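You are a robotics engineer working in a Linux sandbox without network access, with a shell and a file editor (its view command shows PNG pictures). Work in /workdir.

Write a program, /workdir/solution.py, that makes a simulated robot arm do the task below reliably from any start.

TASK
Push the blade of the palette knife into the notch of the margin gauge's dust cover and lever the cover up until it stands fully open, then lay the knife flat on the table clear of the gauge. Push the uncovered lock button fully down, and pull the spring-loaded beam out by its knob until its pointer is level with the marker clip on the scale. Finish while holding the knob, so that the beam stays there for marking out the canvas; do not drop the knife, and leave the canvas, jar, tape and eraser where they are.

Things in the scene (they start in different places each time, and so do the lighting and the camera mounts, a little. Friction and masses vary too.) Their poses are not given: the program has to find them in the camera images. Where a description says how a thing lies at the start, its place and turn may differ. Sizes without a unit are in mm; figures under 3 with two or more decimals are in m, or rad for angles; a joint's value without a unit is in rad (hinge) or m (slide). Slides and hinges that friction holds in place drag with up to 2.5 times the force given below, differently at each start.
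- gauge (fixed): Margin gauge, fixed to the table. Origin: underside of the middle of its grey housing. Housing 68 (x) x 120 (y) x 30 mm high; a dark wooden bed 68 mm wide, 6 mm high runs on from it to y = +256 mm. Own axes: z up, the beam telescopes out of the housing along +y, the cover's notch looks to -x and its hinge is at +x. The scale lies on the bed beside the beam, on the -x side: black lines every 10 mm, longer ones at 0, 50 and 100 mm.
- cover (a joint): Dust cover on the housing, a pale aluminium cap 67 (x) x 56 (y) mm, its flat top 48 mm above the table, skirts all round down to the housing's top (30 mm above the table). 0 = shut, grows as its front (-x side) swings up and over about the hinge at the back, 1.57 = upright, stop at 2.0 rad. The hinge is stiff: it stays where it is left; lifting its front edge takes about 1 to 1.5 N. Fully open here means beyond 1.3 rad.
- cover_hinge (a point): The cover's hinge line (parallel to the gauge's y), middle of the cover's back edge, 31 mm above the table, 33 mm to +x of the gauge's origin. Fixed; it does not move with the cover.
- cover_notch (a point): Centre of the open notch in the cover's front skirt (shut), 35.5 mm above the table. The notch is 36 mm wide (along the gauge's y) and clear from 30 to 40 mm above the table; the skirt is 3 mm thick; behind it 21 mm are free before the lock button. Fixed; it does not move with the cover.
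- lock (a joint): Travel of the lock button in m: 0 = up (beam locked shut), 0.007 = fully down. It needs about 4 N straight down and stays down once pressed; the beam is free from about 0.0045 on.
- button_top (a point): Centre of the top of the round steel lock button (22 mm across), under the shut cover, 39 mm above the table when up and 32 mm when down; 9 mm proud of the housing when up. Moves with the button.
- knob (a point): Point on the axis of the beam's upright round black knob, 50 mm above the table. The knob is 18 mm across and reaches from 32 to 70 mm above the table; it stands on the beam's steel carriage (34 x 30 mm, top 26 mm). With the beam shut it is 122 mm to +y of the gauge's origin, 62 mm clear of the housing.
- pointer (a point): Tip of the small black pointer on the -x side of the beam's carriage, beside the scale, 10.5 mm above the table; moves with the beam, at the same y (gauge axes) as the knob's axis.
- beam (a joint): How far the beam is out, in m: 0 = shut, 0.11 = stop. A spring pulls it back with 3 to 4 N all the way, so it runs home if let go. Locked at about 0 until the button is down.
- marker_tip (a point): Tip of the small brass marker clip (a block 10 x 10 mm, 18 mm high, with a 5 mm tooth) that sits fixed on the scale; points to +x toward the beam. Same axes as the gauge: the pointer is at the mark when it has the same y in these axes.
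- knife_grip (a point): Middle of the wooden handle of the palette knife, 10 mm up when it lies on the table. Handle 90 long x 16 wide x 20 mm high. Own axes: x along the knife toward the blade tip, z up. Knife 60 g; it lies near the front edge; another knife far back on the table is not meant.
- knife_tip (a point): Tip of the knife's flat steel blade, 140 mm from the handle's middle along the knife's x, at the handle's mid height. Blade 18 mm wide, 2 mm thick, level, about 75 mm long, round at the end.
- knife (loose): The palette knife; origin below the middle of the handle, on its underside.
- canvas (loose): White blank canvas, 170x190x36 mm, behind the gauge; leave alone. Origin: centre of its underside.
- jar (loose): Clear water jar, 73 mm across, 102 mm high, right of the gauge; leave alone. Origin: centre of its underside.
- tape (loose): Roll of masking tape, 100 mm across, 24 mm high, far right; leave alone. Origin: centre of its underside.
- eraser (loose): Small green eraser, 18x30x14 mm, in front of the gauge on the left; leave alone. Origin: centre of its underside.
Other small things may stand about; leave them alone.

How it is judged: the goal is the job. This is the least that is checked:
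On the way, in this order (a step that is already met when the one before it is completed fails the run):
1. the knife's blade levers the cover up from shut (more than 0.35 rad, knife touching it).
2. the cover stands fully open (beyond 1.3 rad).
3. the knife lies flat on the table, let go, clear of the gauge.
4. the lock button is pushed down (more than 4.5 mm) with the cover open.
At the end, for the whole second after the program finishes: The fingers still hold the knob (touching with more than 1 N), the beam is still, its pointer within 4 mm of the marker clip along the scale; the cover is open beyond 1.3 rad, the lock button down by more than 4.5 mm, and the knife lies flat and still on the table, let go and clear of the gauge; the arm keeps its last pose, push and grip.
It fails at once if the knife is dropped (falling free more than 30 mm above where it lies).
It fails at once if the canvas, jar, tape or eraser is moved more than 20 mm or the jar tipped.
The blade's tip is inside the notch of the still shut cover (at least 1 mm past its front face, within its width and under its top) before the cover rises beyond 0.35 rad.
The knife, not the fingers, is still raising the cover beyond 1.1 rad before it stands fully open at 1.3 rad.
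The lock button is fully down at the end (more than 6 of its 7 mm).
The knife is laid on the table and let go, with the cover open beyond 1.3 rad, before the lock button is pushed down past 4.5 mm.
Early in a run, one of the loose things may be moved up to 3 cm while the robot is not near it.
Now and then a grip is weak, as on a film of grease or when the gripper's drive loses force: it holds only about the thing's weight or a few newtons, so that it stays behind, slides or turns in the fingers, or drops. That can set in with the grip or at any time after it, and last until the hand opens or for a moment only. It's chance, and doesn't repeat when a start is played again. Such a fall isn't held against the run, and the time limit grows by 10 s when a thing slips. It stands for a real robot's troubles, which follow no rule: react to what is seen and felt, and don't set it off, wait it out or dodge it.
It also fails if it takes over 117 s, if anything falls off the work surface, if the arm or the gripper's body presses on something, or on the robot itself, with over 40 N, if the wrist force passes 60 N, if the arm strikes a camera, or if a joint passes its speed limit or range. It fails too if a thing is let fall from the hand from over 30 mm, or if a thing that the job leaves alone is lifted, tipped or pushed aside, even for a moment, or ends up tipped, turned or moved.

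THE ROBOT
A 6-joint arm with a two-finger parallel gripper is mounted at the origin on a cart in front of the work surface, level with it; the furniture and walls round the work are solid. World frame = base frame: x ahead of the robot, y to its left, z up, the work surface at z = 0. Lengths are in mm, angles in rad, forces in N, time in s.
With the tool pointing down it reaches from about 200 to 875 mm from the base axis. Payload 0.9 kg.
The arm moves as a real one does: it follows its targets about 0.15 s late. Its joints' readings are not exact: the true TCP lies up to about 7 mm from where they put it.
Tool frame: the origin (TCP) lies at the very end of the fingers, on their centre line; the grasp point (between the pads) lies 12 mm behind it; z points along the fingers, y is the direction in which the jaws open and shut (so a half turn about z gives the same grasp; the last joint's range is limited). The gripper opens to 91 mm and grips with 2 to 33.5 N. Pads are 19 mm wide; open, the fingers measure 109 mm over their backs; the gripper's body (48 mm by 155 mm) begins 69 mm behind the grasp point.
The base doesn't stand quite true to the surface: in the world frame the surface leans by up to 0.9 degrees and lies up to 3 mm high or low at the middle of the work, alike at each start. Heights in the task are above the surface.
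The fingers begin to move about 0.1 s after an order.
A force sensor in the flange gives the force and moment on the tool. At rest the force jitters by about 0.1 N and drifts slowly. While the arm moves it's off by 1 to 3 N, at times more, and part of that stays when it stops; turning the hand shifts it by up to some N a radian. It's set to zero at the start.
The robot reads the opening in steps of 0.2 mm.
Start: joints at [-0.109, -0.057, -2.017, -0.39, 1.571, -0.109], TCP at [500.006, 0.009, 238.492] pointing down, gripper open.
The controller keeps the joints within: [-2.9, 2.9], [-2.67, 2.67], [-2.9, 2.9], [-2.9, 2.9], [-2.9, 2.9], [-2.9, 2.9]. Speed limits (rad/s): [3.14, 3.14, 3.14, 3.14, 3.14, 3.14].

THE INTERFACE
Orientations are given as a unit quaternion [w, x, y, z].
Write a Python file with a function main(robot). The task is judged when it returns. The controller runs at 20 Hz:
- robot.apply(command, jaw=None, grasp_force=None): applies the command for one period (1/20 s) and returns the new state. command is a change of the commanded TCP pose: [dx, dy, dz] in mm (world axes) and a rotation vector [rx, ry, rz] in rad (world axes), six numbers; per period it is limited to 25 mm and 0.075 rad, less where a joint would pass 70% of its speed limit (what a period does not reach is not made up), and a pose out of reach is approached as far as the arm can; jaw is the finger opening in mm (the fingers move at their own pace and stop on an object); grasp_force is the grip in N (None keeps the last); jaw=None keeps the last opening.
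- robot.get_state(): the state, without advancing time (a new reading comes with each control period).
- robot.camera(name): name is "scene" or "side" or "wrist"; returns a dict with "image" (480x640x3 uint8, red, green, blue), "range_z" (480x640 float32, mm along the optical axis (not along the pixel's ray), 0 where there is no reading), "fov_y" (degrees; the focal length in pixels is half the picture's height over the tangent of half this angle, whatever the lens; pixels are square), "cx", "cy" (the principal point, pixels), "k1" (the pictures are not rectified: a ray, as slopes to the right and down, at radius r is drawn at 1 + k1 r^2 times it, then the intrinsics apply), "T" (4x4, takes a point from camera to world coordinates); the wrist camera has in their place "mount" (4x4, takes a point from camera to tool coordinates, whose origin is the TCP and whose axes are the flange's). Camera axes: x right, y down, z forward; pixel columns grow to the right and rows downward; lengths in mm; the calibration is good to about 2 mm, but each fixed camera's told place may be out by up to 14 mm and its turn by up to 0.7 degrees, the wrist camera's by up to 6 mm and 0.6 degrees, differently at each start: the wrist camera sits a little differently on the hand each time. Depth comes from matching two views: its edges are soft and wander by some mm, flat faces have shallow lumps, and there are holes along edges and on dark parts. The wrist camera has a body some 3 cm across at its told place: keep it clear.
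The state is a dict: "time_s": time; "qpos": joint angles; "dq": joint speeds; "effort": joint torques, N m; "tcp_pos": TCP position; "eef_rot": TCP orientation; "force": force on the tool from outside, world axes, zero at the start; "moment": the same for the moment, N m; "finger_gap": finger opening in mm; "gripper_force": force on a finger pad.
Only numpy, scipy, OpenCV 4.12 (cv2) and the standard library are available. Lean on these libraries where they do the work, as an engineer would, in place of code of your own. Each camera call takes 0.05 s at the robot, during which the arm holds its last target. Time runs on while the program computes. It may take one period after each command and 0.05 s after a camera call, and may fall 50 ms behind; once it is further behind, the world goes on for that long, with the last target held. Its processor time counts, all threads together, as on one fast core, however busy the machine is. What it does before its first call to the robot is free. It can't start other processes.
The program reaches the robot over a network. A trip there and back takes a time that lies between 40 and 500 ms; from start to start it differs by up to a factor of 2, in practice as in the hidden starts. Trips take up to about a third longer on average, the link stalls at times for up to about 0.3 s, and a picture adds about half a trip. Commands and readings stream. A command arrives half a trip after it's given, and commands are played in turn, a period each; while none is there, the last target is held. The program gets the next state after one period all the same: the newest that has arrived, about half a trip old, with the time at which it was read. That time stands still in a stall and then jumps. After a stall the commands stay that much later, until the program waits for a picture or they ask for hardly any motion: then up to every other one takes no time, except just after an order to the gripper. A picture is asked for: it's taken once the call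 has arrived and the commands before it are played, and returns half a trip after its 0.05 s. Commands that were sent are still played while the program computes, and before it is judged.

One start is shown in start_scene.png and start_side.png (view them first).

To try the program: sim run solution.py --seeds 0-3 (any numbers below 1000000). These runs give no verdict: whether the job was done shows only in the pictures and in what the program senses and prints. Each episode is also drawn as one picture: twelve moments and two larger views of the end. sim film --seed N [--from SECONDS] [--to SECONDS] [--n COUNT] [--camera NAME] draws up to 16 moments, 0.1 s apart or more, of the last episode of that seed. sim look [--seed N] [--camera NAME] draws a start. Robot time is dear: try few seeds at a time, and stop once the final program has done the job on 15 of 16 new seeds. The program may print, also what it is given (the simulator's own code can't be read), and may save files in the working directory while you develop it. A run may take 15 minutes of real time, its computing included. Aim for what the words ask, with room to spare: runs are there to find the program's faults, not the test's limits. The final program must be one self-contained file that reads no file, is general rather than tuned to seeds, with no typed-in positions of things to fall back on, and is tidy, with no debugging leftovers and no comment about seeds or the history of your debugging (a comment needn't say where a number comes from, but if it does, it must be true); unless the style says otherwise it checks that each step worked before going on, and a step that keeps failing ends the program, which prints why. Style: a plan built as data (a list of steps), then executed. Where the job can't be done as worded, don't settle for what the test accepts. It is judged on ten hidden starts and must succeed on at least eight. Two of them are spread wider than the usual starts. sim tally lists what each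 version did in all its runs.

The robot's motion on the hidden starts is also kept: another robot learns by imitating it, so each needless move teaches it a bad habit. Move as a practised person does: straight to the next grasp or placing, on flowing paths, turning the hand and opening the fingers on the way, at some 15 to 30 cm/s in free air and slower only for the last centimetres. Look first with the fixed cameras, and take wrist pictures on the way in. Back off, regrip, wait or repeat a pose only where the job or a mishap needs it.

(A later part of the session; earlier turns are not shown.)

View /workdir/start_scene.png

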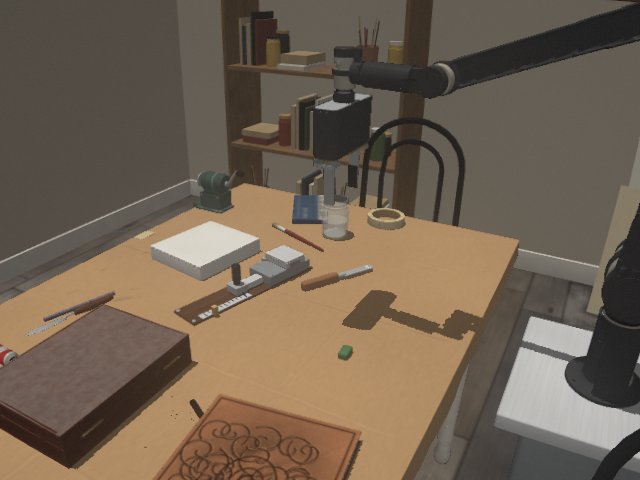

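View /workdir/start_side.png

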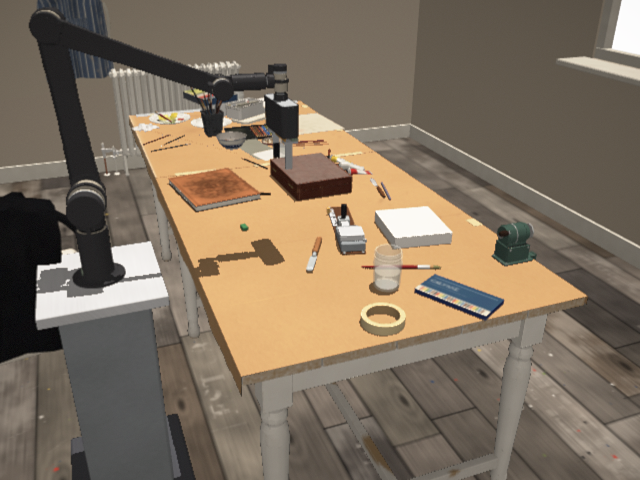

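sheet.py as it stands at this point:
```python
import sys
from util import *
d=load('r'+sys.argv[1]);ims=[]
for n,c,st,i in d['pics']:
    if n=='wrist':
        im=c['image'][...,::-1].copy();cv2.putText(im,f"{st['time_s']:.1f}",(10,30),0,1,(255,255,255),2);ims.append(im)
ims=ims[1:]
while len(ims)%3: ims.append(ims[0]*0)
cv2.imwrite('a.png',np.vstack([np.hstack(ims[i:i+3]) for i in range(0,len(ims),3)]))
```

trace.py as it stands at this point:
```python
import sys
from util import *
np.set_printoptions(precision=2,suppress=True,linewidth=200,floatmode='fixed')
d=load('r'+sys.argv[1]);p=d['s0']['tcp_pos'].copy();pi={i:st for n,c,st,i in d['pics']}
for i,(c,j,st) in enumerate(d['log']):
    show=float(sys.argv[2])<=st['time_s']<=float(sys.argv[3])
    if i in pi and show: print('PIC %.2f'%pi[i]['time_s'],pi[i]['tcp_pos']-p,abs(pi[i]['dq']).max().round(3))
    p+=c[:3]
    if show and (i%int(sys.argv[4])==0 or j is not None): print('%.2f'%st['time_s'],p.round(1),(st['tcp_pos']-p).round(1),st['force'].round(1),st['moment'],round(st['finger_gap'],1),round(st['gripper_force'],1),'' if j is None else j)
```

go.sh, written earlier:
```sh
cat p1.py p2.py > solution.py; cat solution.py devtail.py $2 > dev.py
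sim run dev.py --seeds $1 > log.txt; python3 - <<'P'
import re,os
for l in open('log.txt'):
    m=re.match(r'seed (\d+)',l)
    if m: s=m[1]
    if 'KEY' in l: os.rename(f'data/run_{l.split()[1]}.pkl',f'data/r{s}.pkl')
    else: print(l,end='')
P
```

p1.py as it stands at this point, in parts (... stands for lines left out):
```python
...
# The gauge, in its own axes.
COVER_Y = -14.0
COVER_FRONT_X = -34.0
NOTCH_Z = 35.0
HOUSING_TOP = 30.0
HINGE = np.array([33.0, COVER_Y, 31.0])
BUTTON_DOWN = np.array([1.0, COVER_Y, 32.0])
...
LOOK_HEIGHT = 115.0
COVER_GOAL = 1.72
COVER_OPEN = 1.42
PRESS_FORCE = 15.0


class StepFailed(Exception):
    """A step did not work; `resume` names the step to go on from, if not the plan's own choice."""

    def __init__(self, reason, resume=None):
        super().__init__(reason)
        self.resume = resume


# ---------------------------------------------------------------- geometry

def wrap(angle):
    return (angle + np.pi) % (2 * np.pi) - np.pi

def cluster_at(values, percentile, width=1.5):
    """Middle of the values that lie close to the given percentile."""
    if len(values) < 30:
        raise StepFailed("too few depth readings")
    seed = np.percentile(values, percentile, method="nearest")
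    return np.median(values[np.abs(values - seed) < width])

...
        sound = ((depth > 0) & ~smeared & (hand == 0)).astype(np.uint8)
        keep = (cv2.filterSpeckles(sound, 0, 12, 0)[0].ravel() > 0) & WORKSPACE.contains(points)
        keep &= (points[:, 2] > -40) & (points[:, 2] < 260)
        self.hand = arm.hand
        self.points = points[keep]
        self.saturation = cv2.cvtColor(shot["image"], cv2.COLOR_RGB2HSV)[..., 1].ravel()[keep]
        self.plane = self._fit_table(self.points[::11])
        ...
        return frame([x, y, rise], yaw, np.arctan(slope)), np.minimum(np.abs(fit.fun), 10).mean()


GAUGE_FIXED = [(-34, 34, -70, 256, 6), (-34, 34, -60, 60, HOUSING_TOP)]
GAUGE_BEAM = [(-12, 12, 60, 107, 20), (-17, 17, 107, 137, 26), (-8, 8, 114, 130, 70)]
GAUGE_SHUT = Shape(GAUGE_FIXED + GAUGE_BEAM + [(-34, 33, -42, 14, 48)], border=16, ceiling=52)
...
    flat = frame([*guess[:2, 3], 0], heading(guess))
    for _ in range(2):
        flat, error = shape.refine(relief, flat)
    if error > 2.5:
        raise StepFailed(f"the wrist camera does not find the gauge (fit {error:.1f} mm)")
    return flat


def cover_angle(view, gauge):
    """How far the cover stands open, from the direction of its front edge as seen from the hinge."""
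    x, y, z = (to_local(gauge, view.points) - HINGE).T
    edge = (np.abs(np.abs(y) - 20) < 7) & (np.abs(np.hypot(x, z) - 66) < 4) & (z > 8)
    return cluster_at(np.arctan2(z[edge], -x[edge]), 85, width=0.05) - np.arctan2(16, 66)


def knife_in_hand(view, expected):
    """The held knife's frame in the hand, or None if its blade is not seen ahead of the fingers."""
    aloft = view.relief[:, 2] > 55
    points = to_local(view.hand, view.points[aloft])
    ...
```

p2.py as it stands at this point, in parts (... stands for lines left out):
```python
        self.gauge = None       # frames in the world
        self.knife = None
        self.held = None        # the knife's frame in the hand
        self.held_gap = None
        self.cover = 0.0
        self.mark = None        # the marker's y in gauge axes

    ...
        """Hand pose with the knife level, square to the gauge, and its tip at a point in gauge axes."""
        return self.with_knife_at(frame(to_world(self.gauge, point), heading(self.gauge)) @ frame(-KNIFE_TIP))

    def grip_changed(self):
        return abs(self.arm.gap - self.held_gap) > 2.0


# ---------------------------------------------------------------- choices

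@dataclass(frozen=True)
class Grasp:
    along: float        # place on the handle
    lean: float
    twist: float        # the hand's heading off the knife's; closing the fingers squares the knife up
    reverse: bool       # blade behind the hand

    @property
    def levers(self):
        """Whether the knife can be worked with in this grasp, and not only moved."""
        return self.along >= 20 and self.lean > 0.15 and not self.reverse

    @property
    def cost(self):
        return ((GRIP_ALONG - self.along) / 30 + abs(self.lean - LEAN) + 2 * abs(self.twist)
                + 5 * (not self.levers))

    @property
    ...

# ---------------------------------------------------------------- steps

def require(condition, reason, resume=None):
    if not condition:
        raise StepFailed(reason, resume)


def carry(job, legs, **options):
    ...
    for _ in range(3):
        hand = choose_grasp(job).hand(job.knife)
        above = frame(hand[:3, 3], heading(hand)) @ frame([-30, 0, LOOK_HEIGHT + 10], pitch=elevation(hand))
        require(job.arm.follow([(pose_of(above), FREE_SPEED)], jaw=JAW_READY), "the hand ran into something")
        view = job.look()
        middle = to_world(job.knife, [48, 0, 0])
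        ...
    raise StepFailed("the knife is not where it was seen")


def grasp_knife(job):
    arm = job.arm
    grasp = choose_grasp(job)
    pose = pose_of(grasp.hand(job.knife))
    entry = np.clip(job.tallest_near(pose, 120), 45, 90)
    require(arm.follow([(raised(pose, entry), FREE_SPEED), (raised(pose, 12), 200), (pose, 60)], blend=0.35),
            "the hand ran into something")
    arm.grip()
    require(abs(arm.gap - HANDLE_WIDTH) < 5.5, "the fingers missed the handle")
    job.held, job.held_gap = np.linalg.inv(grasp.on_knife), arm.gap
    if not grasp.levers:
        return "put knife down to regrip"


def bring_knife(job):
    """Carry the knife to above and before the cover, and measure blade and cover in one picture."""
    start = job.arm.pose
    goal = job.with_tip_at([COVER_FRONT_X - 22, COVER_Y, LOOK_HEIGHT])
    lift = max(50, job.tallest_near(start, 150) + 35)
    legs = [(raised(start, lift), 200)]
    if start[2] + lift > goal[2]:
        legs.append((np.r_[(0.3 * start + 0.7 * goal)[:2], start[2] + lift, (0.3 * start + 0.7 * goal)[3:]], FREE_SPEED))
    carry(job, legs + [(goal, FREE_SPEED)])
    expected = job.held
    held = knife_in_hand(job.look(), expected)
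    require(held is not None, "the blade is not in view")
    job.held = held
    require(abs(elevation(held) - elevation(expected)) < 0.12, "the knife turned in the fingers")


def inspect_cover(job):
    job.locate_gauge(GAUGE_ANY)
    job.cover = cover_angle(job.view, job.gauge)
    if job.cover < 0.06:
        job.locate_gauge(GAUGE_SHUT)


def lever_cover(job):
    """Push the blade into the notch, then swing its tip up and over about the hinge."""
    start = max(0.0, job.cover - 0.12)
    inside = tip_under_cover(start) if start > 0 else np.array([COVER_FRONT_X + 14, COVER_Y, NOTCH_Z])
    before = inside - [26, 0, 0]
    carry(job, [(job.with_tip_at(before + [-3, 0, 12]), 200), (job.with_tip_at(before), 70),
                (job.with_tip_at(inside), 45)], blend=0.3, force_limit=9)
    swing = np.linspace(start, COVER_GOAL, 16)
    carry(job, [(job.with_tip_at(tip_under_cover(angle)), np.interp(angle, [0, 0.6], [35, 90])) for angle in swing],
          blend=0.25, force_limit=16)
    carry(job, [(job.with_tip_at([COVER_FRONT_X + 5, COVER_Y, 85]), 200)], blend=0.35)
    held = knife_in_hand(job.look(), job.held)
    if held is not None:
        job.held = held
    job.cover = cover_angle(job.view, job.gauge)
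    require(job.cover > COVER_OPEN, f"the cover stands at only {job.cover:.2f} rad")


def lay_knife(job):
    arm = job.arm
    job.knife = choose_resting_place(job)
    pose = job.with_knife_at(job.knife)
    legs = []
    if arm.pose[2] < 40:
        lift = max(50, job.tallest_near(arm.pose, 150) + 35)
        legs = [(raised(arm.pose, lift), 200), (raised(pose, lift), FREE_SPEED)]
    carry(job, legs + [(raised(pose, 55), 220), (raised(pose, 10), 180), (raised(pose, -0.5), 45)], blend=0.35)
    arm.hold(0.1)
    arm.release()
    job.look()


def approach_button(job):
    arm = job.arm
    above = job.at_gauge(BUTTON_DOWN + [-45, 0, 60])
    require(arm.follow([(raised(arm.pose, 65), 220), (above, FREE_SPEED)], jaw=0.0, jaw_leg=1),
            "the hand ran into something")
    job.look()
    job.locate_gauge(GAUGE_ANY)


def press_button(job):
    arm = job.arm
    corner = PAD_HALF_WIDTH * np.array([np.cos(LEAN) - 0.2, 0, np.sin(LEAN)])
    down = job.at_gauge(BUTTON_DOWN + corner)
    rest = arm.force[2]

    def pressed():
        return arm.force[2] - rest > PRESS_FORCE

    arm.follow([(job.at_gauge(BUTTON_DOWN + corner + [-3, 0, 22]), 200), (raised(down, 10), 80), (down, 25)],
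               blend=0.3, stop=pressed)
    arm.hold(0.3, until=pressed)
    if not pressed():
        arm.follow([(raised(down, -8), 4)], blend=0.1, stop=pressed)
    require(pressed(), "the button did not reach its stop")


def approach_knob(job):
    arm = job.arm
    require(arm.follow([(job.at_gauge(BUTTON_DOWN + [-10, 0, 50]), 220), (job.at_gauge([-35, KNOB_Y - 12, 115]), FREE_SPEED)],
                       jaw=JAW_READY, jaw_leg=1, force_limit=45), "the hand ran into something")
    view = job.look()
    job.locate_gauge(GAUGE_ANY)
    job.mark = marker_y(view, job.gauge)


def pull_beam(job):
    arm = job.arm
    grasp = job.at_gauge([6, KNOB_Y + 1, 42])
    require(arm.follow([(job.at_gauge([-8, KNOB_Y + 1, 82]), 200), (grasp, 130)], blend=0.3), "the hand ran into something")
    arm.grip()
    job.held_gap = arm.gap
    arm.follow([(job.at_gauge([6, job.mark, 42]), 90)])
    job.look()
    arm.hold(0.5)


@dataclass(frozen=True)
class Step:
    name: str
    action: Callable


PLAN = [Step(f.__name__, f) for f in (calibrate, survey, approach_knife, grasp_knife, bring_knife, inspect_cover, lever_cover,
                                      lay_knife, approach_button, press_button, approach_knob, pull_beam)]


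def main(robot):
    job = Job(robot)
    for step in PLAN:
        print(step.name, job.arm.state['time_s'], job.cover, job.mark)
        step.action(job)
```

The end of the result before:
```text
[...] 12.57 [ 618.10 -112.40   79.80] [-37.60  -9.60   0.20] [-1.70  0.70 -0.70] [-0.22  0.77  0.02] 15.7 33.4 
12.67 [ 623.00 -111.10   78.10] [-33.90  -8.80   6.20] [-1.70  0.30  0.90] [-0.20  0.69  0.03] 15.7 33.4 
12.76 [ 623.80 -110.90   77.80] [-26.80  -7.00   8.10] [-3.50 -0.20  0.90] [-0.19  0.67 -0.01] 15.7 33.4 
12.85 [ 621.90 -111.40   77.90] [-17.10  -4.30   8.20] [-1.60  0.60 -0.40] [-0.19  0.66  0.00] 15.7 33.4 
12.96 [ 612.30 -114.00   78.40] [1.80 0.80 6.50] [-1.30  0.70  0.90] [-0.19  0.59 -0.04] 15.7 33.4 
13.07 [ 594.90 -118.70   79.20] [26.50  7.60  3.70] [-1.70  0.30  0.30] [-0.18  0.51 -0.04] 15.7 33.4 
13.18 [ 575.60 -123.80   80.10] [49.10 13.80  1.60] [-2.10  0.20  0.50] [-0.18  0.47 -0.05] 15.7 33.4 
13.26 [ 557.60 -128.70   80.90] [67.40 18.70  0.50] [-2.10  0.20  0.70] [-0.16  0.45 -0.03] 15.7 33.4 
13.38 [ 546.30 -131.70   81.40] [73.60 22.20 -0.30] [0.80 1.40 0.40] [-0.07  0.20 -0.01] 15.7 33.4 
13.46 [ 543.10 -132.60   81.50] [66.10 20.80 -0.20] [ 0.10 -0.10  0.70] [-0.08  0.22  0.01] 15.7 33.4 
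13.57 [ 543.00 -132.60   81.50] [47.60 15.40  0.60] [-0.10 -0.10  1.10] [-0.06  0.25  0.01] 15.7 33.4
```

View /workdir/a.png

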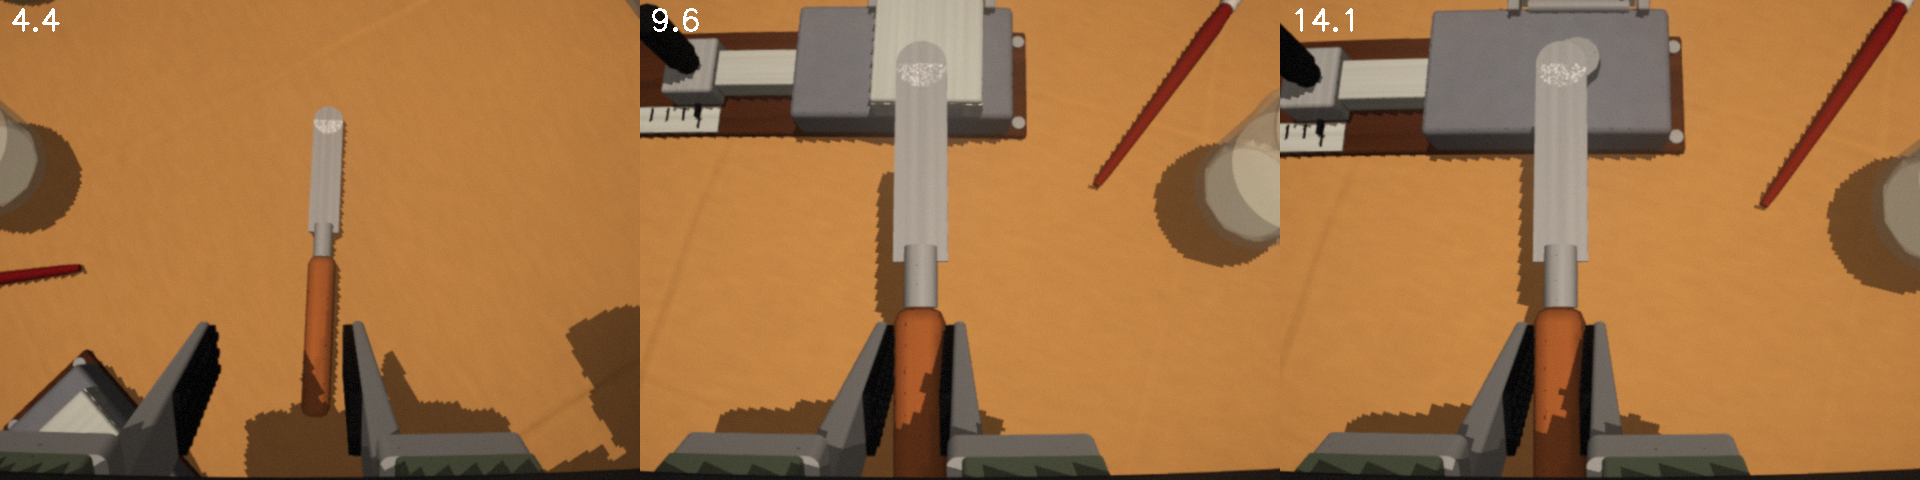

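```bash
cd /workdir; python3 - <<'E'
s=open('p1.py').read()
a=s.index('def cover_angle');b=s.index('def knife_in_hand')
s=s[:a]+'''def cover_angle(view, gauge):
    """How far the cover stands open, from the points of its top plate to either side of the blade."""
    x, y, z = (to_local(gauge, view.points) - HINGE).T
    radius = np.hypot(x, z)
    plate = (np.abs(np.abs(y) - 18) < 5) & (radius > 30) & (radius < 70) & (z > 11)
    return cluster_at(np.arctan2(z[plate], -x[plate]) - np.arcsin(COVER_PLATE / radius[plate]), 60, width=0.06)


'''+s[b:]
s=s.replace("NOTCH_Z = 35.0\n","COVER_PLATE = 16.0      # middle of the cover's top plate above the hinge\nNOTCH_Z = 35.0\n")
a=s.index('class StepFailed');b=s.index('# ---------------------------------------------------------------- geometry')
s=s[:a]+'''class StepFailed(Exception):
    """A step's check showed that it did not work."""


def require(condition, reason):
    if not condition:
        raise StepFailed(reason)


'''+s[b:]
s=s.replace('''    if len(values) < 30:
        raise StepFailed("too few depth readings")
''','''    require(len(values) >= 30, "too few depth readings where they were expected")
''').replace('''    if error > 2.5:
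        raise StepFailed(f"the wrist camera does not find the gauge (fit {error:.1f} mm)")
''','''    require(error < 2.5, f"the wrist camera does not find the gauge (fit {error:.1f} mm)")
''')
open('p1.py','w').write(s)

s=open('p2.py').read()
s=s.replace("        self.held_gap = None\n","        self.held_gap = None    # finger opening on the thing in the hand\n        self.grasp = None\n")
s=s.replace('''def require(condition, reason, resume=None):
    if not condition:
        raise StepFailed(reason, resume)
''','''def travel(job, legs, **options):
    require(job.arm.follow(legs, **options), "the hand ran into something")
''')
s=s.replace('''require(job.arm.follow([(pose_of(above), FREE_SPEED)], jaw=JAW_READY), "the hand ran into something")''','''travel(job, [(pose_of(above), FREE_SPEED)], jaw=JAW_READY)''')
s=s.replace('''    def grip_changed(self):
        return abs(self.arm.gap - self.held_gap) > 2.0
''','''    def grip_changed(self):
        return abs(self.arm.gap - self.held_gap) > 2.0

    def cover_to_open(self):
        return self.cover < COVER_OPEN

    def knife_at_rest(self):
        """Whether the knife was last seen flat on the table and clear of the gauge."""
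        if self.held is not None or self.view is None:
            return False
        outline = to_world(self.knife, KNIFE_POINTS)
        lift = outline[:, 2] - self.view.table_z(outline) - KNIFE_POINTS[:, 2]
        spot = to_local(self.gauge, outline)[:, :2]
        clearance = np.linalg.norm(spot - np.clip(spot, BED[0:4:2], BED[1:4:2]), axis=1).min()
        return np.abs(lift).max() < 4.5 and clearance > 25

    def knife_wanted(self):
        return self.cover_to_open() or not self.knife_at_rest()

    def regrip_wanted(self):
        return self.cover_to_open() and not self.grasp.levers
''')
s=s[:s.index('def grasp_knife')]+'''def grasp_knife(job):
    arm = job.arm
    job.grasp = choose_grasp(job)
    pose = pose_of(job.grasp.hand(job.knife))
    entry = np.clip(job.tallest_near(pose, 120), 45, 90)
    travel(job, [(raised(pose, entry), FREE_SPEED), (raised(pose, 12), 200), (pose, 60)], blend=0.35)
    arm.grip()
    require(abs(arm.gap - HANDLE_WIDTH) < 5.5, "the fingers missed the handle")
    job.held, job.held_gap = np.linalg.inv(job.grasp.on_knife), arm.gap


def lifted_route(job, goal):
    """Legs that take the knife up from where it is and over to `goal`, above all that lies between."""
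    start = job.arm.pose
    swept = np.vstack([to_world(hand_frame(pose) @ job.held, KNIFE_POINTS) for pose in np.linspace(start, goal, 20)])
    level = ndimage.maximum_filter(np.nan_to_num(job.terrain), 15)[WORKSPACE.index(swept)].max() + 30
    legs = [(raised(start, max(0.0, max(level, 45) - start[2])), 200)]
    if level > goal[2]:
        legs.append((raised(goal, level - goal[2]), FREE_SPEED))
    return legs + [(goal, FREE_SPEED)]


def bring_knife(job):
    """Carry the knife to above and before the cover, and measure blade and cover in one picture."""
    carry(job, lifted_route(job, job.with_tip_at([COVER_FRONT_X - 18, COVER_Y, LOOK_HEIGHT])))
    held = knife_in_hand(job.look(), job.held)
    require(held is not None and abs(elevation(held) - elevation(job.held)) < 0.2, "the knife turned in the fingers")
    job.held = held
    job.locate_gauge(GAUGE_ANY if job.cover > 0.1 else GAUGE_SHUT)


def insert_blade(job):
    """Push the blade into the notch, or under the cover's edge if that is already raised."""
    if job.cover < 0.8:
        job.cover = cover_angle(job.view, job.gauge)
    inside = tip_under_cover(job.cover - 0.17) if job.cover > 0.17 else np.array([COVER_FRONT_X + 14, COVER_Y, NOTCH_Z])
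    before = inside - [26 + 15 * job.cover, 0, 0]
    carry(job, [(job.with_tip_at(before + [-3, 0, 12]), 200), (job.with_tip_at(before), 70),
                (job.with_tip_at(inside), 45)], blend=0.3, force_limit=10)


def lever_cover(job):
    """Swing the blade's tip up and over about the hinge."""
    swing = np.linspace(max(0.0, job.cover - 0.17), COVER_GOAL, 16)
    carry(job, [(job.with_tip_at(tip_under_cover(angle)), np.interp(angle, [0, 0.6], [35, 80])) for angle in swing],
          blend=0.25, force_limit=16)
    job.cover = cover_angle(job.look(), job.gauge)
    require(not job.cover_to_open(), f"the cover stands at only {job.cover:.2f} rad")


def out_from_cover(job):
    """A leg that draws the blade straight back from the gauge, if it is over it."""
    x, y, _ = to_local(job.gauge, to_world(job.arm.target @ job.held, KNIFE_TIP))
    if x < COVER_FRONT_X - 10 or x > 70 or abs(y - COVER_Y) > 20:
        return []
    return [(job.arm.pose - np.r_[job.gauge[:3, 0], 0, 0] * (x - COVER_FRONT_X + 20), 200)]


def lay_knife(job):
    """Lay the knife on bare table, levelling it if it has turned in the fingers, and let go."""
    arm = job.arm
    legs = out_from_cover(job)
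    seen = knife_in_hand(job.view, job.held) if job.view.hand[2, 3] > 60 and job.view.gap < JAW_READY - 10 else job.held
    job.held = frame([0, 0, 0], pitch=1.2 - elevation(job.held)) @ job.held if seen is None else seen
    job.knife = choose_resting_place(job)
    pose = job.with_knife_at(job.knife)
    lean = np.clip(pose[4], -0.7, 0.8)
    unlevel, pose[4] = lean - pose[4], lean
    pose[2] = max(pose[2] - 0.5, job.view.table_z(pose) + PAD_HALF_WIDTH * abs(np.sin(lean)) + 0.5)
    touchdown = pose + np.r_[job.knife[:3, :3] @ [-np.sign(unlevel) * 90 * (1 - np.cos(unlevel)), 0,
                                                   90 * abs(np.sin(unlevel)) + 10], 0, 0]
    above = raised(touchdown, 35)
    legs = legs + [(above, 220)] if legs else lifted_route(job, above)
    carry(job, legs + [(touchdown, 180), (pose, 45)], blend=0.35)
    arm.hold(0.1)
    arm.release()
    job.held = None
    view = job.look()
    knife, error = KNIFE.refine(view.relief, job.knife, propped=True)
    job.knife = view.on_table(knife)
    require(error < 3 and job.knife_at_rest(), "the knife does not lie flat and clear of the gauge")


def press_button(job):
    """Push with the shut fingertips until the button's stop is felt."""
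    arm = job.arm
    tips = BUTTON_DOWN + PAD_HALF_WIDTH * np.array([np.cos(LEAN) - 0.2, 0, np.sin(LEAN)])
    down = job.at_gauge(tips)
    travel(job, [(raised(arm.pose, max(0.0, 70 - arm.pose[2])), 220), (job.at_gauge(tips + [-12, 0, 38]), FREE_SPEED),
                 (raised(down, BUTTON_TRAVEL + 6), 140)], jaw=0.0, jaw_leg=1, blend=0.4)
    rest = arm.force[2]

    def pressed():
        return arm.force[2] - rest > PRESS_FORCE

    if arm.follow([(down, 30), (raised(down, -10), 4)], blend=0.15, force_limit=30, stop=pressed):
        arm.hold(0.5, until=pressed)
    require(pressed(), "the button's stop was not felt")


def approach_knob(job):
    """Go above the knob; from there check the button and the cover, and read the marker's place."""
    arm = job.arm
    travel(job, [(raised(arm.pose, max(0.0, 80 - arm.pose[2])), 220),
                 (job.at_gauge([-35, KNOB_Y - 12, LOOK_HEIGHT + 10]), FREE_SPEED)],
           jaw=JAW_READY, jaw_leg=1, force_limit=50)
    view = job.look()
    job.locate_gauge(GAUGE_ANY)
    job.mark = marker_y(view, job.gauge)
    print('DBG', job.mark, button_rise(view, job.gauge))


def grasp_knob(job):
    """Take the knob with a finger on each side along the beam, so that the spring cannot pull it free."""
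    travel(job, [(job.at_gauge([-8, KNOB_Y + 1, 82]), 200), (job.at_gauge(KNOB_GRIP + [0, KNOB_Y + 1, 0]), 130)], blend=0.3)
    job.arm.grip()
    job.held_gap = job.arm.gap
    require(abs(job.arm.gap - KNOB_WIDTH) < 3, "the fingers missed the knob")


def pull_beam(job):
    job.arm.follow([(job.at_gauge(KNOB_GRIP + [0, job.mark, 0]), 90)])
    job.look()
    job.arm.hold(0.5)


# ---------------------------------------------------------------- recovery

def free_hand(job):
    """After a mishap, put down whatever is still held and raise the open hand."""
    arm = job.arm
    arm.hold(0.3)
    if job.held is not None and arm.gap > 6:
        job.held_gap = arm.gap
        legs = out_from_cover(job) or [(arm.pose, FREE_SPEED)]
        try:
            carry(job, legs + [(raised(legs[0][0], max(0.0, 95 - arm.pose[2])), 200)], force_limit=40)
            job.look()
            lay_knife(job)
        except StepFailed as failure:
            print(f"while putting the knife down: {failure}")
            if job.held is not None and arm.gap > 6 and arm.pose[2] > 30:
                raise
    job.held = None
    if 6 < arm.gap < JAW_READY - 10:
        arm.release()
    arm.follow([(raised(arm.pose, max(0.0, LOOK_HEIGHT + 15 - arm.pose[2])), 200)], force_limit=50)


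# ---------------------------------------------------------------- the plan

@dataclass(frozen=True)
class Step:
    name: str
    action: Callable                        # does the step; raises StepFailed if it did not work
    retry_from: str                         # step to go back to after a failure
    recover: Callable = None                # what to do before going back
    when: Callable = lambda job: True       # the step is skipped unless this holds
    then: str = None                        # step that follows, if not the next in the list


PLAN = [
    Step("calibrate wrist camera", calibrate, "calibrate wrist camera"),
    Step("survey", survey, "survey"),
    Step("approach knife", approach_knife, "survey", free_hand),
    Step("grasp knife", grasp_knife, "approach knife", free_hand, when=Job.knife_wanted),
    Step("move knife into the open", lay_knife, "survey", free_hand, when=Job.regrip_wanted, then="approach knife"),
    Step("bring knife", bring_knife, "survey", free_hand, when=Job.cover_to_open),
    Step("insert blade", insert_blade, "survey", free_hand, when=Job.cover_to_open),
    Step("lever cover", lever_cover, "survey", free_hand, when=Job.cover_to_open),
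    Step("lay knife", lay_knife, "survey", free_hand, when=Job.knife_wanted),
    Step("press button", press_button, "press button", free_hand),
    Step("approach knob", approach_knob, "press button"),
    Step("grasp knob", grasp_knob, "approach knob", free_hand),
    Step("pull beam", pull_beam, "approach knob", free_hand),
]


def main(robot):
    job = Job(robot)
    position = {step.name: index for index, step in enumerate(PLAN)}
    tries = dict.fromkeys(position, 0)
    index = 0
    while index < len(PLAN):
        step = PLAN[index]
        index += 1
        if not step.when(job):
            continue
        tries[step.name] += 1
        print('DBG', step.name, job.arm.state['time_s'], round(job.cover, 2))
        try:
            step.action(job)
            index = position.get(step.then, index)
        except StepFailed as failure:
            print(f"{step.name}: {failure}")
            return
'''
open('p2.py','w').write(s)
s=open('p1.py').read()
s=s.replace("GAUGE_FIXED = [(-34, 34, -70, 256, 6), ","BED = (-34, 34, -70, 256, 6)\nGAUGE_FIXED = [BED, ").replace("        self.hand = arm.hand\n","        self.hand, self.gap = arm.hand, arm.gap\n")
s=s.replace("PRESS_FORCE = 15.0\n","PRESS_FORCE = 15.0\nKNOB_GRIP = np.array([6.0, 0.0, 42.0])      # the TCP's x and z in gauge axes while it holds the knob\n")
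open('p1.py','w').write(s)
E
bash go.sh 1; python3 sheet.py 1; python3 trace.py 1 13 99 2
```

View /workdir/a.png

```text
seed 1: ran (28.01 s, 1.27 s of it while the program computed)
  peaks (forces smoothed over 0.04 s; joint_speed as a share of its limit): {'wrist_N': 31.28, 'joint_speed': 0.49}
  printed:
    DBG calibrate wrist camera 0.0 0.0
    DBG survey 0.3417 0.0
    DBG approach knife 1.525 0.0
    DBG grasp knife 4.4417 0.0
    DBG bring knife 6.4667 0.0
    DBG insert blade 9.675 0.0
    DBG lever cover 11.1667 -0.01
    DBG lay knife 13.5667 1.68
    DBG press button 16.175 1.68
    DBG approach knob 20.725 1.68
    DBG 182.08275077956588 -0.14738697952435942
    DBG grasp knob 22.525 1.68
    DBG pull beam 24.15 1.68
seed 1 drawn, picture: /workdir/pics/film_20_1.png
1 run
13.06 [ 624.00 -110.80   77.70] [-14.40  -3.50   7.70] [-2.50  0.60 -0.30] [-0.20  0.62 -0.00] 15.7 33.4 
PIC 13.57 [1.73 1.02 3.25] 0.003
13.75 [ 622.10 -111.30   77.70] [3.60 1.60 3.10] [-1.40  0.10  1.10] [-0.16  0.40 -0.06] 15.7 33.4 
13.85 [ 612.40 -113.90   77.70] [13.30  4.20  3.10] [-1.40  0.30  0.80] [-0.17  0.39 -0.04] 15.7 33.4 
13.95 [ 595.00 -118.60   77.70] [30.70  8.90  3.10] [-1.50  0.20  0.90] [-0.18  0.39 -0.06] 15.7 33.4 
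14.04 [ 575.70 -123.80   77.70] [50.00 14.10  3.00] [-1.30  0.20  1.10] [-0.15  0.39 -0.04] 15.7 33.4 
14.14 [ 556.40 -129.00   77.80] [68.50 19.60  2.60] [0.40 1.00 0.70] [-0.07  0.20  0.01] 15.7 33.4 
14.24 [ 537.20 -133.80   77.50] [80.90 25.00  2.40] [0.80 2.10 1.70] [0.05 0.19 0.06] 15.7 33.4 
14.34 [ 518.70 -134.60   74.60] [85.90 21.20  5.30] [-0.80  0.50  1.10] [-0.08  0.24  0.01] 15.7 33.4 
14.44 [ 501.70 -128.20   66.70] [87.50  9.30 13.30] [-0.70  1.50 -1.10] [-0.08  0.24  0.01] 15.7 33.4 
14.54 [ 486.40 -118.70   55.90] [84.50 -5.30 24.10] [0.10 1.90 0.10] [-0.08  0.24  0.01] 15.7 33.4 
14.64 [ 476.80 -112.60   42.30] [ 75.10 -16.50  37.70] [-0.10  1.10  1.60] [-0.09  0.24  0.01] 15.7 33.4 
14.74 [ 474.10 -110.90   26.60] [ 59.10 -21.50  52.20] [-0.30 -0.40  1.00] [-0.10  0.26 -0.01] 15.7 33.4 
14.84 [ 474.00 -110.80   14.50] [ 41.50 -19.50  59.50] [-0.10  1.10  1.40] [-0.11  0.26  0.01] 15.7 33.4 
14.95 [ 474.00 -110.80    8.20] [ 24.10 -11.70  56.80] [-1.20 -0.40 -0.20] [-0.05  0.26  0.01] 15.7 33.4 
15.05 [ 474.00 -110.80    5.20] [11.70 -4.70 48.20] [-1.10  1.40  0.90] [-0.05  0.28  0.02] 15.7 33.4 
15.15 [ 474.00 -110.80    4.20] [ 5.30 -0.40 34.80] [-1.10 -0.20 -0.10] [-0.06  0.28  0.02] 15.7 33.4 
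15.25 [ 474.00 -110.80    4.10] [ 3.00  1.00 21.30] [-0.30  0.90 -0.80] [-0.07  0.26  0.02] 15.7 33.4 
15.34 [ 474.00 -110.80    4.10] [ 1.50  1.10 12.20] [-0.30 -0.20 -0.90] [-0.10  0.29 -0.00] 15.7 33.4 40.0
15.45 [ 474.00 -110.80    4.10] [1.30 1.30 6.40] [-0.50  0.30  0.50] [-0.09  0.26  0.01] 15.7 33.4 
15.55 [ 474.00 -110.80    4.10] [1.40 1.10 4.10] [-0.60  0.60 -0.10] [-0.08  0.26  0.01] 15.7 33.4 
15.65 [ 474.00 -110.80    4.10] [1.60 1.10 3.40] [-0.90  0.40  0.50] [-0.06  0.28  0.01] 15.7 33.4 
PIC 16.18 [1.65 1.12 2.97] 0.002
16.38 [ 474.00 -110.80    5.70] [1.70 1.10 1.40] [-1.20  0.40  1.00] [-0.07  0.22  0.00] 40.0 0.0 
16.48 [ 474.00 -110.80   14.30] [ 1.60  1.10 -7.30] [-1.30  0.40  0.70] [-0.06  0.22  0.01] 40.0 0.0 
16.57 [ 474.10 -110.80   31.80] [  1.60   1.10 -24.80] [-1.00  0.40  0.60] [-0.07  0.23  0.00] 40.0 0.0 
16.68 [ 476.90 -110.60   51.20] [ -1.30   0.90 -44.20] [-1.30  0.40  0.50] [-0.06  0.22  0.01] 40.0 0.0 
16.77 [ 488.60 -109.80   63.60] [-13.00   0.10 -55.90] [-0.70  0.20 -0.10] [-0.07  0.25 -0.00] 40.0 0.0 0.0
16.88 [ 510.30 -108.40   67.80] [-34.70  -1.20 -54.60] [-0.70  0.90 -0.80] [-0.07  0.25  0.01] 40.0 0.0 
16.98 [ 536.00 -106.80   68.70] [-60.20  -3.00 -42.30] [-1.30  0.10  1.00] [-0.07  0.25  0.01] 40.0 0.0 
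17.06 [ 561.90 -105.10   69.40] [-84.80  -4.70 -28.10] [-1.40  0.40  0.20] [-0.08  0.24  0.01] 40.0 0.0 
17.17 [ 587.90 -103.40   70.10] [-103.50   -5.60  -12.40] [-0.40  1.90  1.40] [-0.07  0.25  0.03] 38.3 0.0 
17.27 [ 613.80 -101.70   70.80] [-113.40   -6.30   -4.30] [-1.70 -1.10 -0.10] [-0.06  0.27  0.01] 26.2 0.0 
17.36 [ 639.30 -100.10   71.20] [-118.00   -6.90   -0.60] [-0.40 -0.80 -1.20] [-0.06  0.23  0.01] 12.8 0.0 
17.47 [660.40 -98.40  68.70] [-112.00   -6.80    3.50] [0.70 0.60 0.90] [-0.07  0.21  0.01] 1.7 0.0 
17.57 [673.30 -96.90  61.20] [-97.00  -6.50  11.90] [-0.80  1.00  0.20] [-0.07  0.23  0.02] 0.5 0.0 
17.68 [678.90 -95.70  52.50] [-76.70  -5.90  21.30] [-0.70  0.60  0.60] [-0.07  0.22  0.02] 0.5 0.0 
17.77 [681.00 -95.20  48.10] [-53.20  -4.70  26.20] [-1.40  0.40  0.90] [-0.07  0.21  0.01] 0.5 0.0 
17.88 [681.30 -95.10  47.30] [-30.40  -3.10  26.10] [1.00 0.60 1.90] [-0.06  0.18  0.01] 0.5 0.0 
17.97 [681.30 -95.10  45.80] [-14.90  -1.50  23.20] [0.80 1.20 0.70] [-0.06  0.19  0.01] 0.5 0.0 
18.07 [681.30 -95.10  42.80] [-5.10  0.40 17.10] [0.40 1.90 1.80] [-0.06  0.20  0.01] 0.5 0.0 
18.18 [681.30 -95.10  39.80] [-1.10  1.20 13.50] [-0.00  0.50  1.00] [-0.06  0.22  0.00] 0.5 0.0 
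18.27 [681.30 -95.10  36.80] [ 0.50  1.10 13.90] [0.10 0.50 1.00] [-0.07  0.21 -0.00] 0.5 0.0 
18.37 [681.30 -95.10  34.50] [ 1.30  1.00 15.30] [-0.30  0.20  1.30] [-0.07  0.20  0.01] 0.5 0.0 
18.48 [681.30 -95.10  33.90] [ 1.50  1.00 13.40] [-0.90  0.30  1.50] [-0.06  0.22  0.00] 0.5 0.0 
18.57 [681.30 -95.10  33.50] [ 1.50  1.00 11.00] [-1.10  0.10  1.20] [-0.07  0.22  0.00] 0.5 0.0 
18.68 [681.30 -95.10  33.10] [1.60 1.00 8.40] [-2.20  0.20  4.80] [0.05 0.33 0.06] 0.5 2.3 
18.77 [681.30 -95.10  32.70] [2.00 1.00 7.80] [-7.00  1.60  8.00] [0.19 0.94 0.18] 0.5 3.6 
18.88 [681.30 -95.10  32.30] [1.90 1.00 6.90] [-7.10  0.80  8.10] [0.18 0.91 0.17] 0.5 3.5 
18.97 [681.30 -95.10  31.90] [1.90 1.00 6.80] [-7.00  0.50  8.00] [0.17 0.92 0.16] 0.5 3.5 
19.07 [681.30 -95.10  31.50] [1.90 1.00 6.80] [-7.00  0.10  7.90] [0.16 0.93 0.15] 0.5 3.5 
19.17 [681.30 -95.10  31.10] [1.90 1.00 6.80] [-7.40  0.10  8.10] [0.15 0.92 0.16] 0.5 3.5 
19.27 [681.30 -95.10  30.70] [1.90 1.00 6.80] [-7.00  0.20  8.00] [0.16 0.92 0.17] 0.5 3.5 
19.38 [681.30 -95.10  30.30] [1.90 0.90 6.80] [-6.80  0.40  7.90] [0.15 0.93 0.16] 0.5 3.5 
19.48 [681.30 -95.10  29.90] [1.90 0.90 6.80] [-6.80  0.40  7.80] [0.15 0.93 0.15] 0.5 3.5 
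19.57 [681.30 -95.10  29.50] [2.00 0.90 6.80] [-6.80  0.50  7.80] [0.13 0.94 0.15] 0.5 3.5 
19.68 [681.30 -95.10  29.10] [1.90 1.00 6.70] [-7.60  0.40  8.20] [0.15 0.93 0.15] 0.5 3.5 
19.74 [681.30 -95.10  28.70] [1.90 1.00 6.90] [-7.60  0.10  8.00] [0.14 0.94 0.15] 0.5 3.5 
19.88 [681.30 -95.10  28.30] [1.90 0.90 6.80] [-7.20  0.30  7.60] [0.15 0.93 0.15] 0.5 3.5 
19.98 [681.30 -95.10  27.90] [1.90 0.90 6.70] [-7.60  0.10  7.80] [0.13 0.95 0.15] 0.5 3.5 
20.07 [681.30 -95.10  27.50] [2.00 0.90 6.90] [-8.70  0.30  8.70] [0.16 1.02 0.19] 0.5 3.9 
20.17 [681.30 -95.10  27.10] [2.00 0.90 7.20] [-10.30   0.80   9.80] [0.22 1.25 0.22] 0.5 4.7 
20.27 [681.30 -95.10  26.70] [2.10 0.90 7.60] [-12.10   1.20  11.50] [0.29 1.45 0.27] 0.5 5.4 
20.38 [681.30 -95.10  26.30] [2.20 0.90 7.90] [-13.30   0.90  12.40] [0.33 1.57 0.31] 0.5 6.0 
20.48 [681.30 -95.10  25.90] [2.20 0.90 8.30] [-14.80   1.40  13.50] [0.38 1.78 0.33] 0.5 6.6 
20.57 [681.30 -95.10  25.50] [2.30 0.90 8.70] [-15.80   1.10  14.70] [0.39 1.84 0.36] 0.5 7.2 
20.68 [681.30 -95.10  25.10] [2.40 0.90 9.00] [-17.70   1.10  16.50] [0.45 2.11 0.40] 0.5 7.9 
20.77 [681.30 -95.10  25.10] [2.40 0.90 9.00] [-19.10   1.10  17.80] [0.48 2.23 0.42] 0.5 8.4 
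20.87 [681.30 -95.10  28.40] [2.50 0.90 5.60] [-20.80   0.90  18.90] [0.51 2.44 0.46] 0.5 9.1 
20.96 [681.30 -95.10  39.40] [ 2.60  0.90 -5.40] [-21.40   1.30  19.50] [0.53 2.46 0.47] 0.5 9.5 
21.06 [680.20 -93.50  57.00] [  3.80  -0.70 -23.00] [-23.00   1.20  21.20] [0.56 2.65 0.51] 0.5 10.1 
21.18 [675.30 -86.20  73.90] [  8.70  -8.00 -40.00] [-23.60   1.30  21.60] [0.57 2.75 0.53] 0.5 10.4 
21.22 [670.80 -79.60  80.60] [ 13.20 -14.60 -46.70] [-23.40   1.10  21.40] [0.56 2.72 0.52] 0.5 10.3 40.0
21.27 [665.20 -71.30  86.10] [ 18.50 -22.90 -52.00] [-14.20   1.60  13.50] [0.38 1.68 0.32] 0.5 6.5 
21.38 [652.10 -51.80  95.30] [ 30.60 -42.20 -59.00] [-1.00 -0.60 -0.80] [-0.07  0.27  0.00] 0.5 0.0 
21.47 [638.40 -31.50 103.90] [ 44.30 -62.10 -55.90] [-0.40 -0.10  0.50] [-0.09  0.22 -0.00] 0.5 0.0 
21.57 [625.10 -11.80 112.20] [ 55.10 -77.50 -45.50] [-1.20 -0.80  1.10] [-0.11  0.19 -0.02] 0.5 0.0 
21.68 [614.70   3.60 118.70] [ 58.70 -82.30 -37.10] [0.30 0.20 1.40] [-0.10  0.19 -0.01] 7.5 0.0 
21.77 [609.30  11.70 122.10] [ 53.90 -75.10 -30.40] [ 0.50 -0.50  1.40] [-0.07  0.21 -0.01] 20.2 0.0 
21.88 [607.90  13.70 122.90] [ 41.00 -55.80 -21.70] [ 0.20 -1.10  1.40] [-0.06  0.22  0.00] 35.6 0.0 
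21.98 [607.80  13.80 123.00] [ 27.70 -35.80 -13.20] [-1.20 -1.00 -0.30] [-0.05  0.25  0.00] 39.5 0.0 
PIC 22.52 [ 1.75 -0.17  2.63] 0.032
22.69 [608.10  14.00 122.50] [ 1.40 -0.50  3.20] [-0.20  0.20  1.30] [-0.11  0.23 -0.00] 40.0 0.0 
22.80 [610.90  16.50 116.30] [-1.50 -2.60  9.40] [-0.40  1.20  1.00] [-0.06  0.22  0.01] 40.0 0.0 
22.88 [617.70  22.40 101.70] [-8.30 -8.20 24.10] [-0.10  1.30  1.20] [-0.07  0.22  0.02] 40.0 0.0 
22.99 [625.30  28.80  85.20] [-15.90 -14.20  40.60] [-0.10  1.20  1.20] [-0.07  0.21  0.01] 40.0 0.0 
23.10 [631.00  32.40  70.80] [-21.40 -17.40  55.20] [-0.70  1.40  1.20] [-0.07  0.21  0.02] 40.0 0.0 
23.18 [635.40  33.80  58.30] [-24.60 -17.20  64.70] [0.00 0.80 1.60] [-0.08  0.22  0.01] 40.0 0.0 
23.27 [639.30  34.80  46.60] [-24.60 -14.90  68.30] [-0.70  0.90  1.00] [-0.07  0.23  0.00] 40.0 0.0 
23.40 [641.60  35.30  39.40] [-18.40  -7.80  55.60] [-0.90 -0.00  1.00] [-0.07  0.23  0.01] 40.0 0.0 
23.50 [642.10  35.50  37.90] [-12.80  -3.20  42.00] [-0.20 -0.10 -0.30] [-0.05  0.21  0.02] 40.0 0.0 
23.54 [642.10  35.50  37.90] [-10.70  -1.80  36.20] [-0.30  1.50  0.20] [-0.05  0.20  0.02] 40.0 0.0 0.0
23.60 [642.10  35.50  37.90] [-8.00 -0.40 28.60] [-0.60  0.20  1.40] [-0.06  0.22  0.01] 40.0 0.0 
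23.70 [642.10  35.50  37.90] [-3.90  0.60 16.50] [0.10 1.30 0.30] [-0.06  0.22  0.02] 40.0 0.0 
23.79 [642.10  35.50  37.90] [-1.30  1.00  8.20] [ 0.10 -0.10  0.90] [-0.06  0.23 -0.00] 40.0 0.0 
23.90 [642.10  35.50  37.90] [0.50 1.30 4.00] [-0.40  0.50  0.70] [-0.06  0.23  0.01] 40.0 0.0 
24.00 [642.10  35.50  37.90] [1.30 1.20 3.30] [-0.20  1.50  0.70] [-0.06  0.23  0.01] 30.8 0.0 
24.09 [642.10  35.50  37.90] [ 1.70 -0.10  3.30] [ 2.00 -4.00 -1.30] [-0.57 -0.05 -0.26] 17.8 3.4 
24.20 [642.10  35.60  37.90] [ 1.90 -0.30  3.30] [-0.30 -2.20  0.90] [-0.50  0.15 -0.15] 17.4 33.5 
24.30 [641.80  36.90  37.90] [ 2.20 -1.60  3.30] [-0.50 -2.70  1.30] [-0.59  0.18 -0.16] 17.4 33.5 
24.39 [640.60  41.20  37.90] [ 3.40 -5.90  3.30] [-1.80 -2.80  1.40] [-0.64  0.30 -0.16] 17.4 33.5 
24.48 [638.70  48.60  37.80] [  5.30 -13.10   3.30] [-2.20 -2.90  1.80] [-0.69  0.40 -0.17] 17.4 33.5 
24.59 [636.40  57.20  37.80] [  7.50 -21.70   3.30] [-3.10 -3.30  2.00] [-0.74  0.47 -0.16] 17.4 33.5 
24.69 [634.10  65.90  37.70] [  9.80 -30.10   3.40] [-3.70 -3.50  2.30] [-0.82  0.58 -0.15] 17.4 33.5 
24.79 [631.80  74.60  37.70] [ 11.50 -36.50   3.40] [-4.90 -4.50  4.30] [-0.88  0.70 -0.18] 17.4 33.5 
24.90 [629.60  82.90  37.70] [ 12.20 -39.20   3.30] [-6.30 -5.50  6.30] [-0.94  0.86 -0.18] 17.4 33.5 
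25.00 [628.00  89.10  37.60] [ 11.80 -37.80   3.20] [-6.40 -6.00  7.00] [-0.97  0.88 -0.17] 17.4 33.5 
25.10 [627.20  92.00  37.60] [ 10.20 -32.20   3.10] [-6.20 -5.70  8.10] [-0.99  0.93 -0.18] 17.4 33.5 
25.19 [627.00  92.60  37.60] [  8.30 -24.90   3.10] [-7.40 -6.20  8.00] [-1.00  0.95 -0.17] 17.4 33.5 
25.28 [627.00  92.60  37.60] [  6.10 -17.10   2.90] [-7.60 -5.80  8.10] [-1.01  0.98 -0.18] 17.4 33.5 
PIC 25.85 [ 1.88 -1.33  2.76] 0.001
25.95 [627.00  92.60  37.60] [ 1.90 -1.30  2.70] [-8.00 -5.40  8.00] [-1.00  1.02 -0.18] 17.4 33.5 
26.05 [627.00  92.60  37.60] [ 1.90 -1.30  2.70] [-7.80 -5.50  7.80] [-1.00  1.01 -0.18] 17.4 33.5 
26.15 [627.00  92.60  37.60] [ 1.90 -1.40  2.80] [-8.00 -5.40  7.60] [-1.01  1.02 -0.18] 17.4 33.5 
26.24 [627.00  92.60  37.60] [ 1.90 -1.30  2.80] [-7.90 -5.60  7.70] [-0.99  1.02 -0.17] 17.4 33.5 
26.34 [627.00  92.60  37.60] [ 1.90 -1.30  2.80] [-7.90 -5.40  7.90] [-0.99  1.03 -0.17] 17.4 33.5
```

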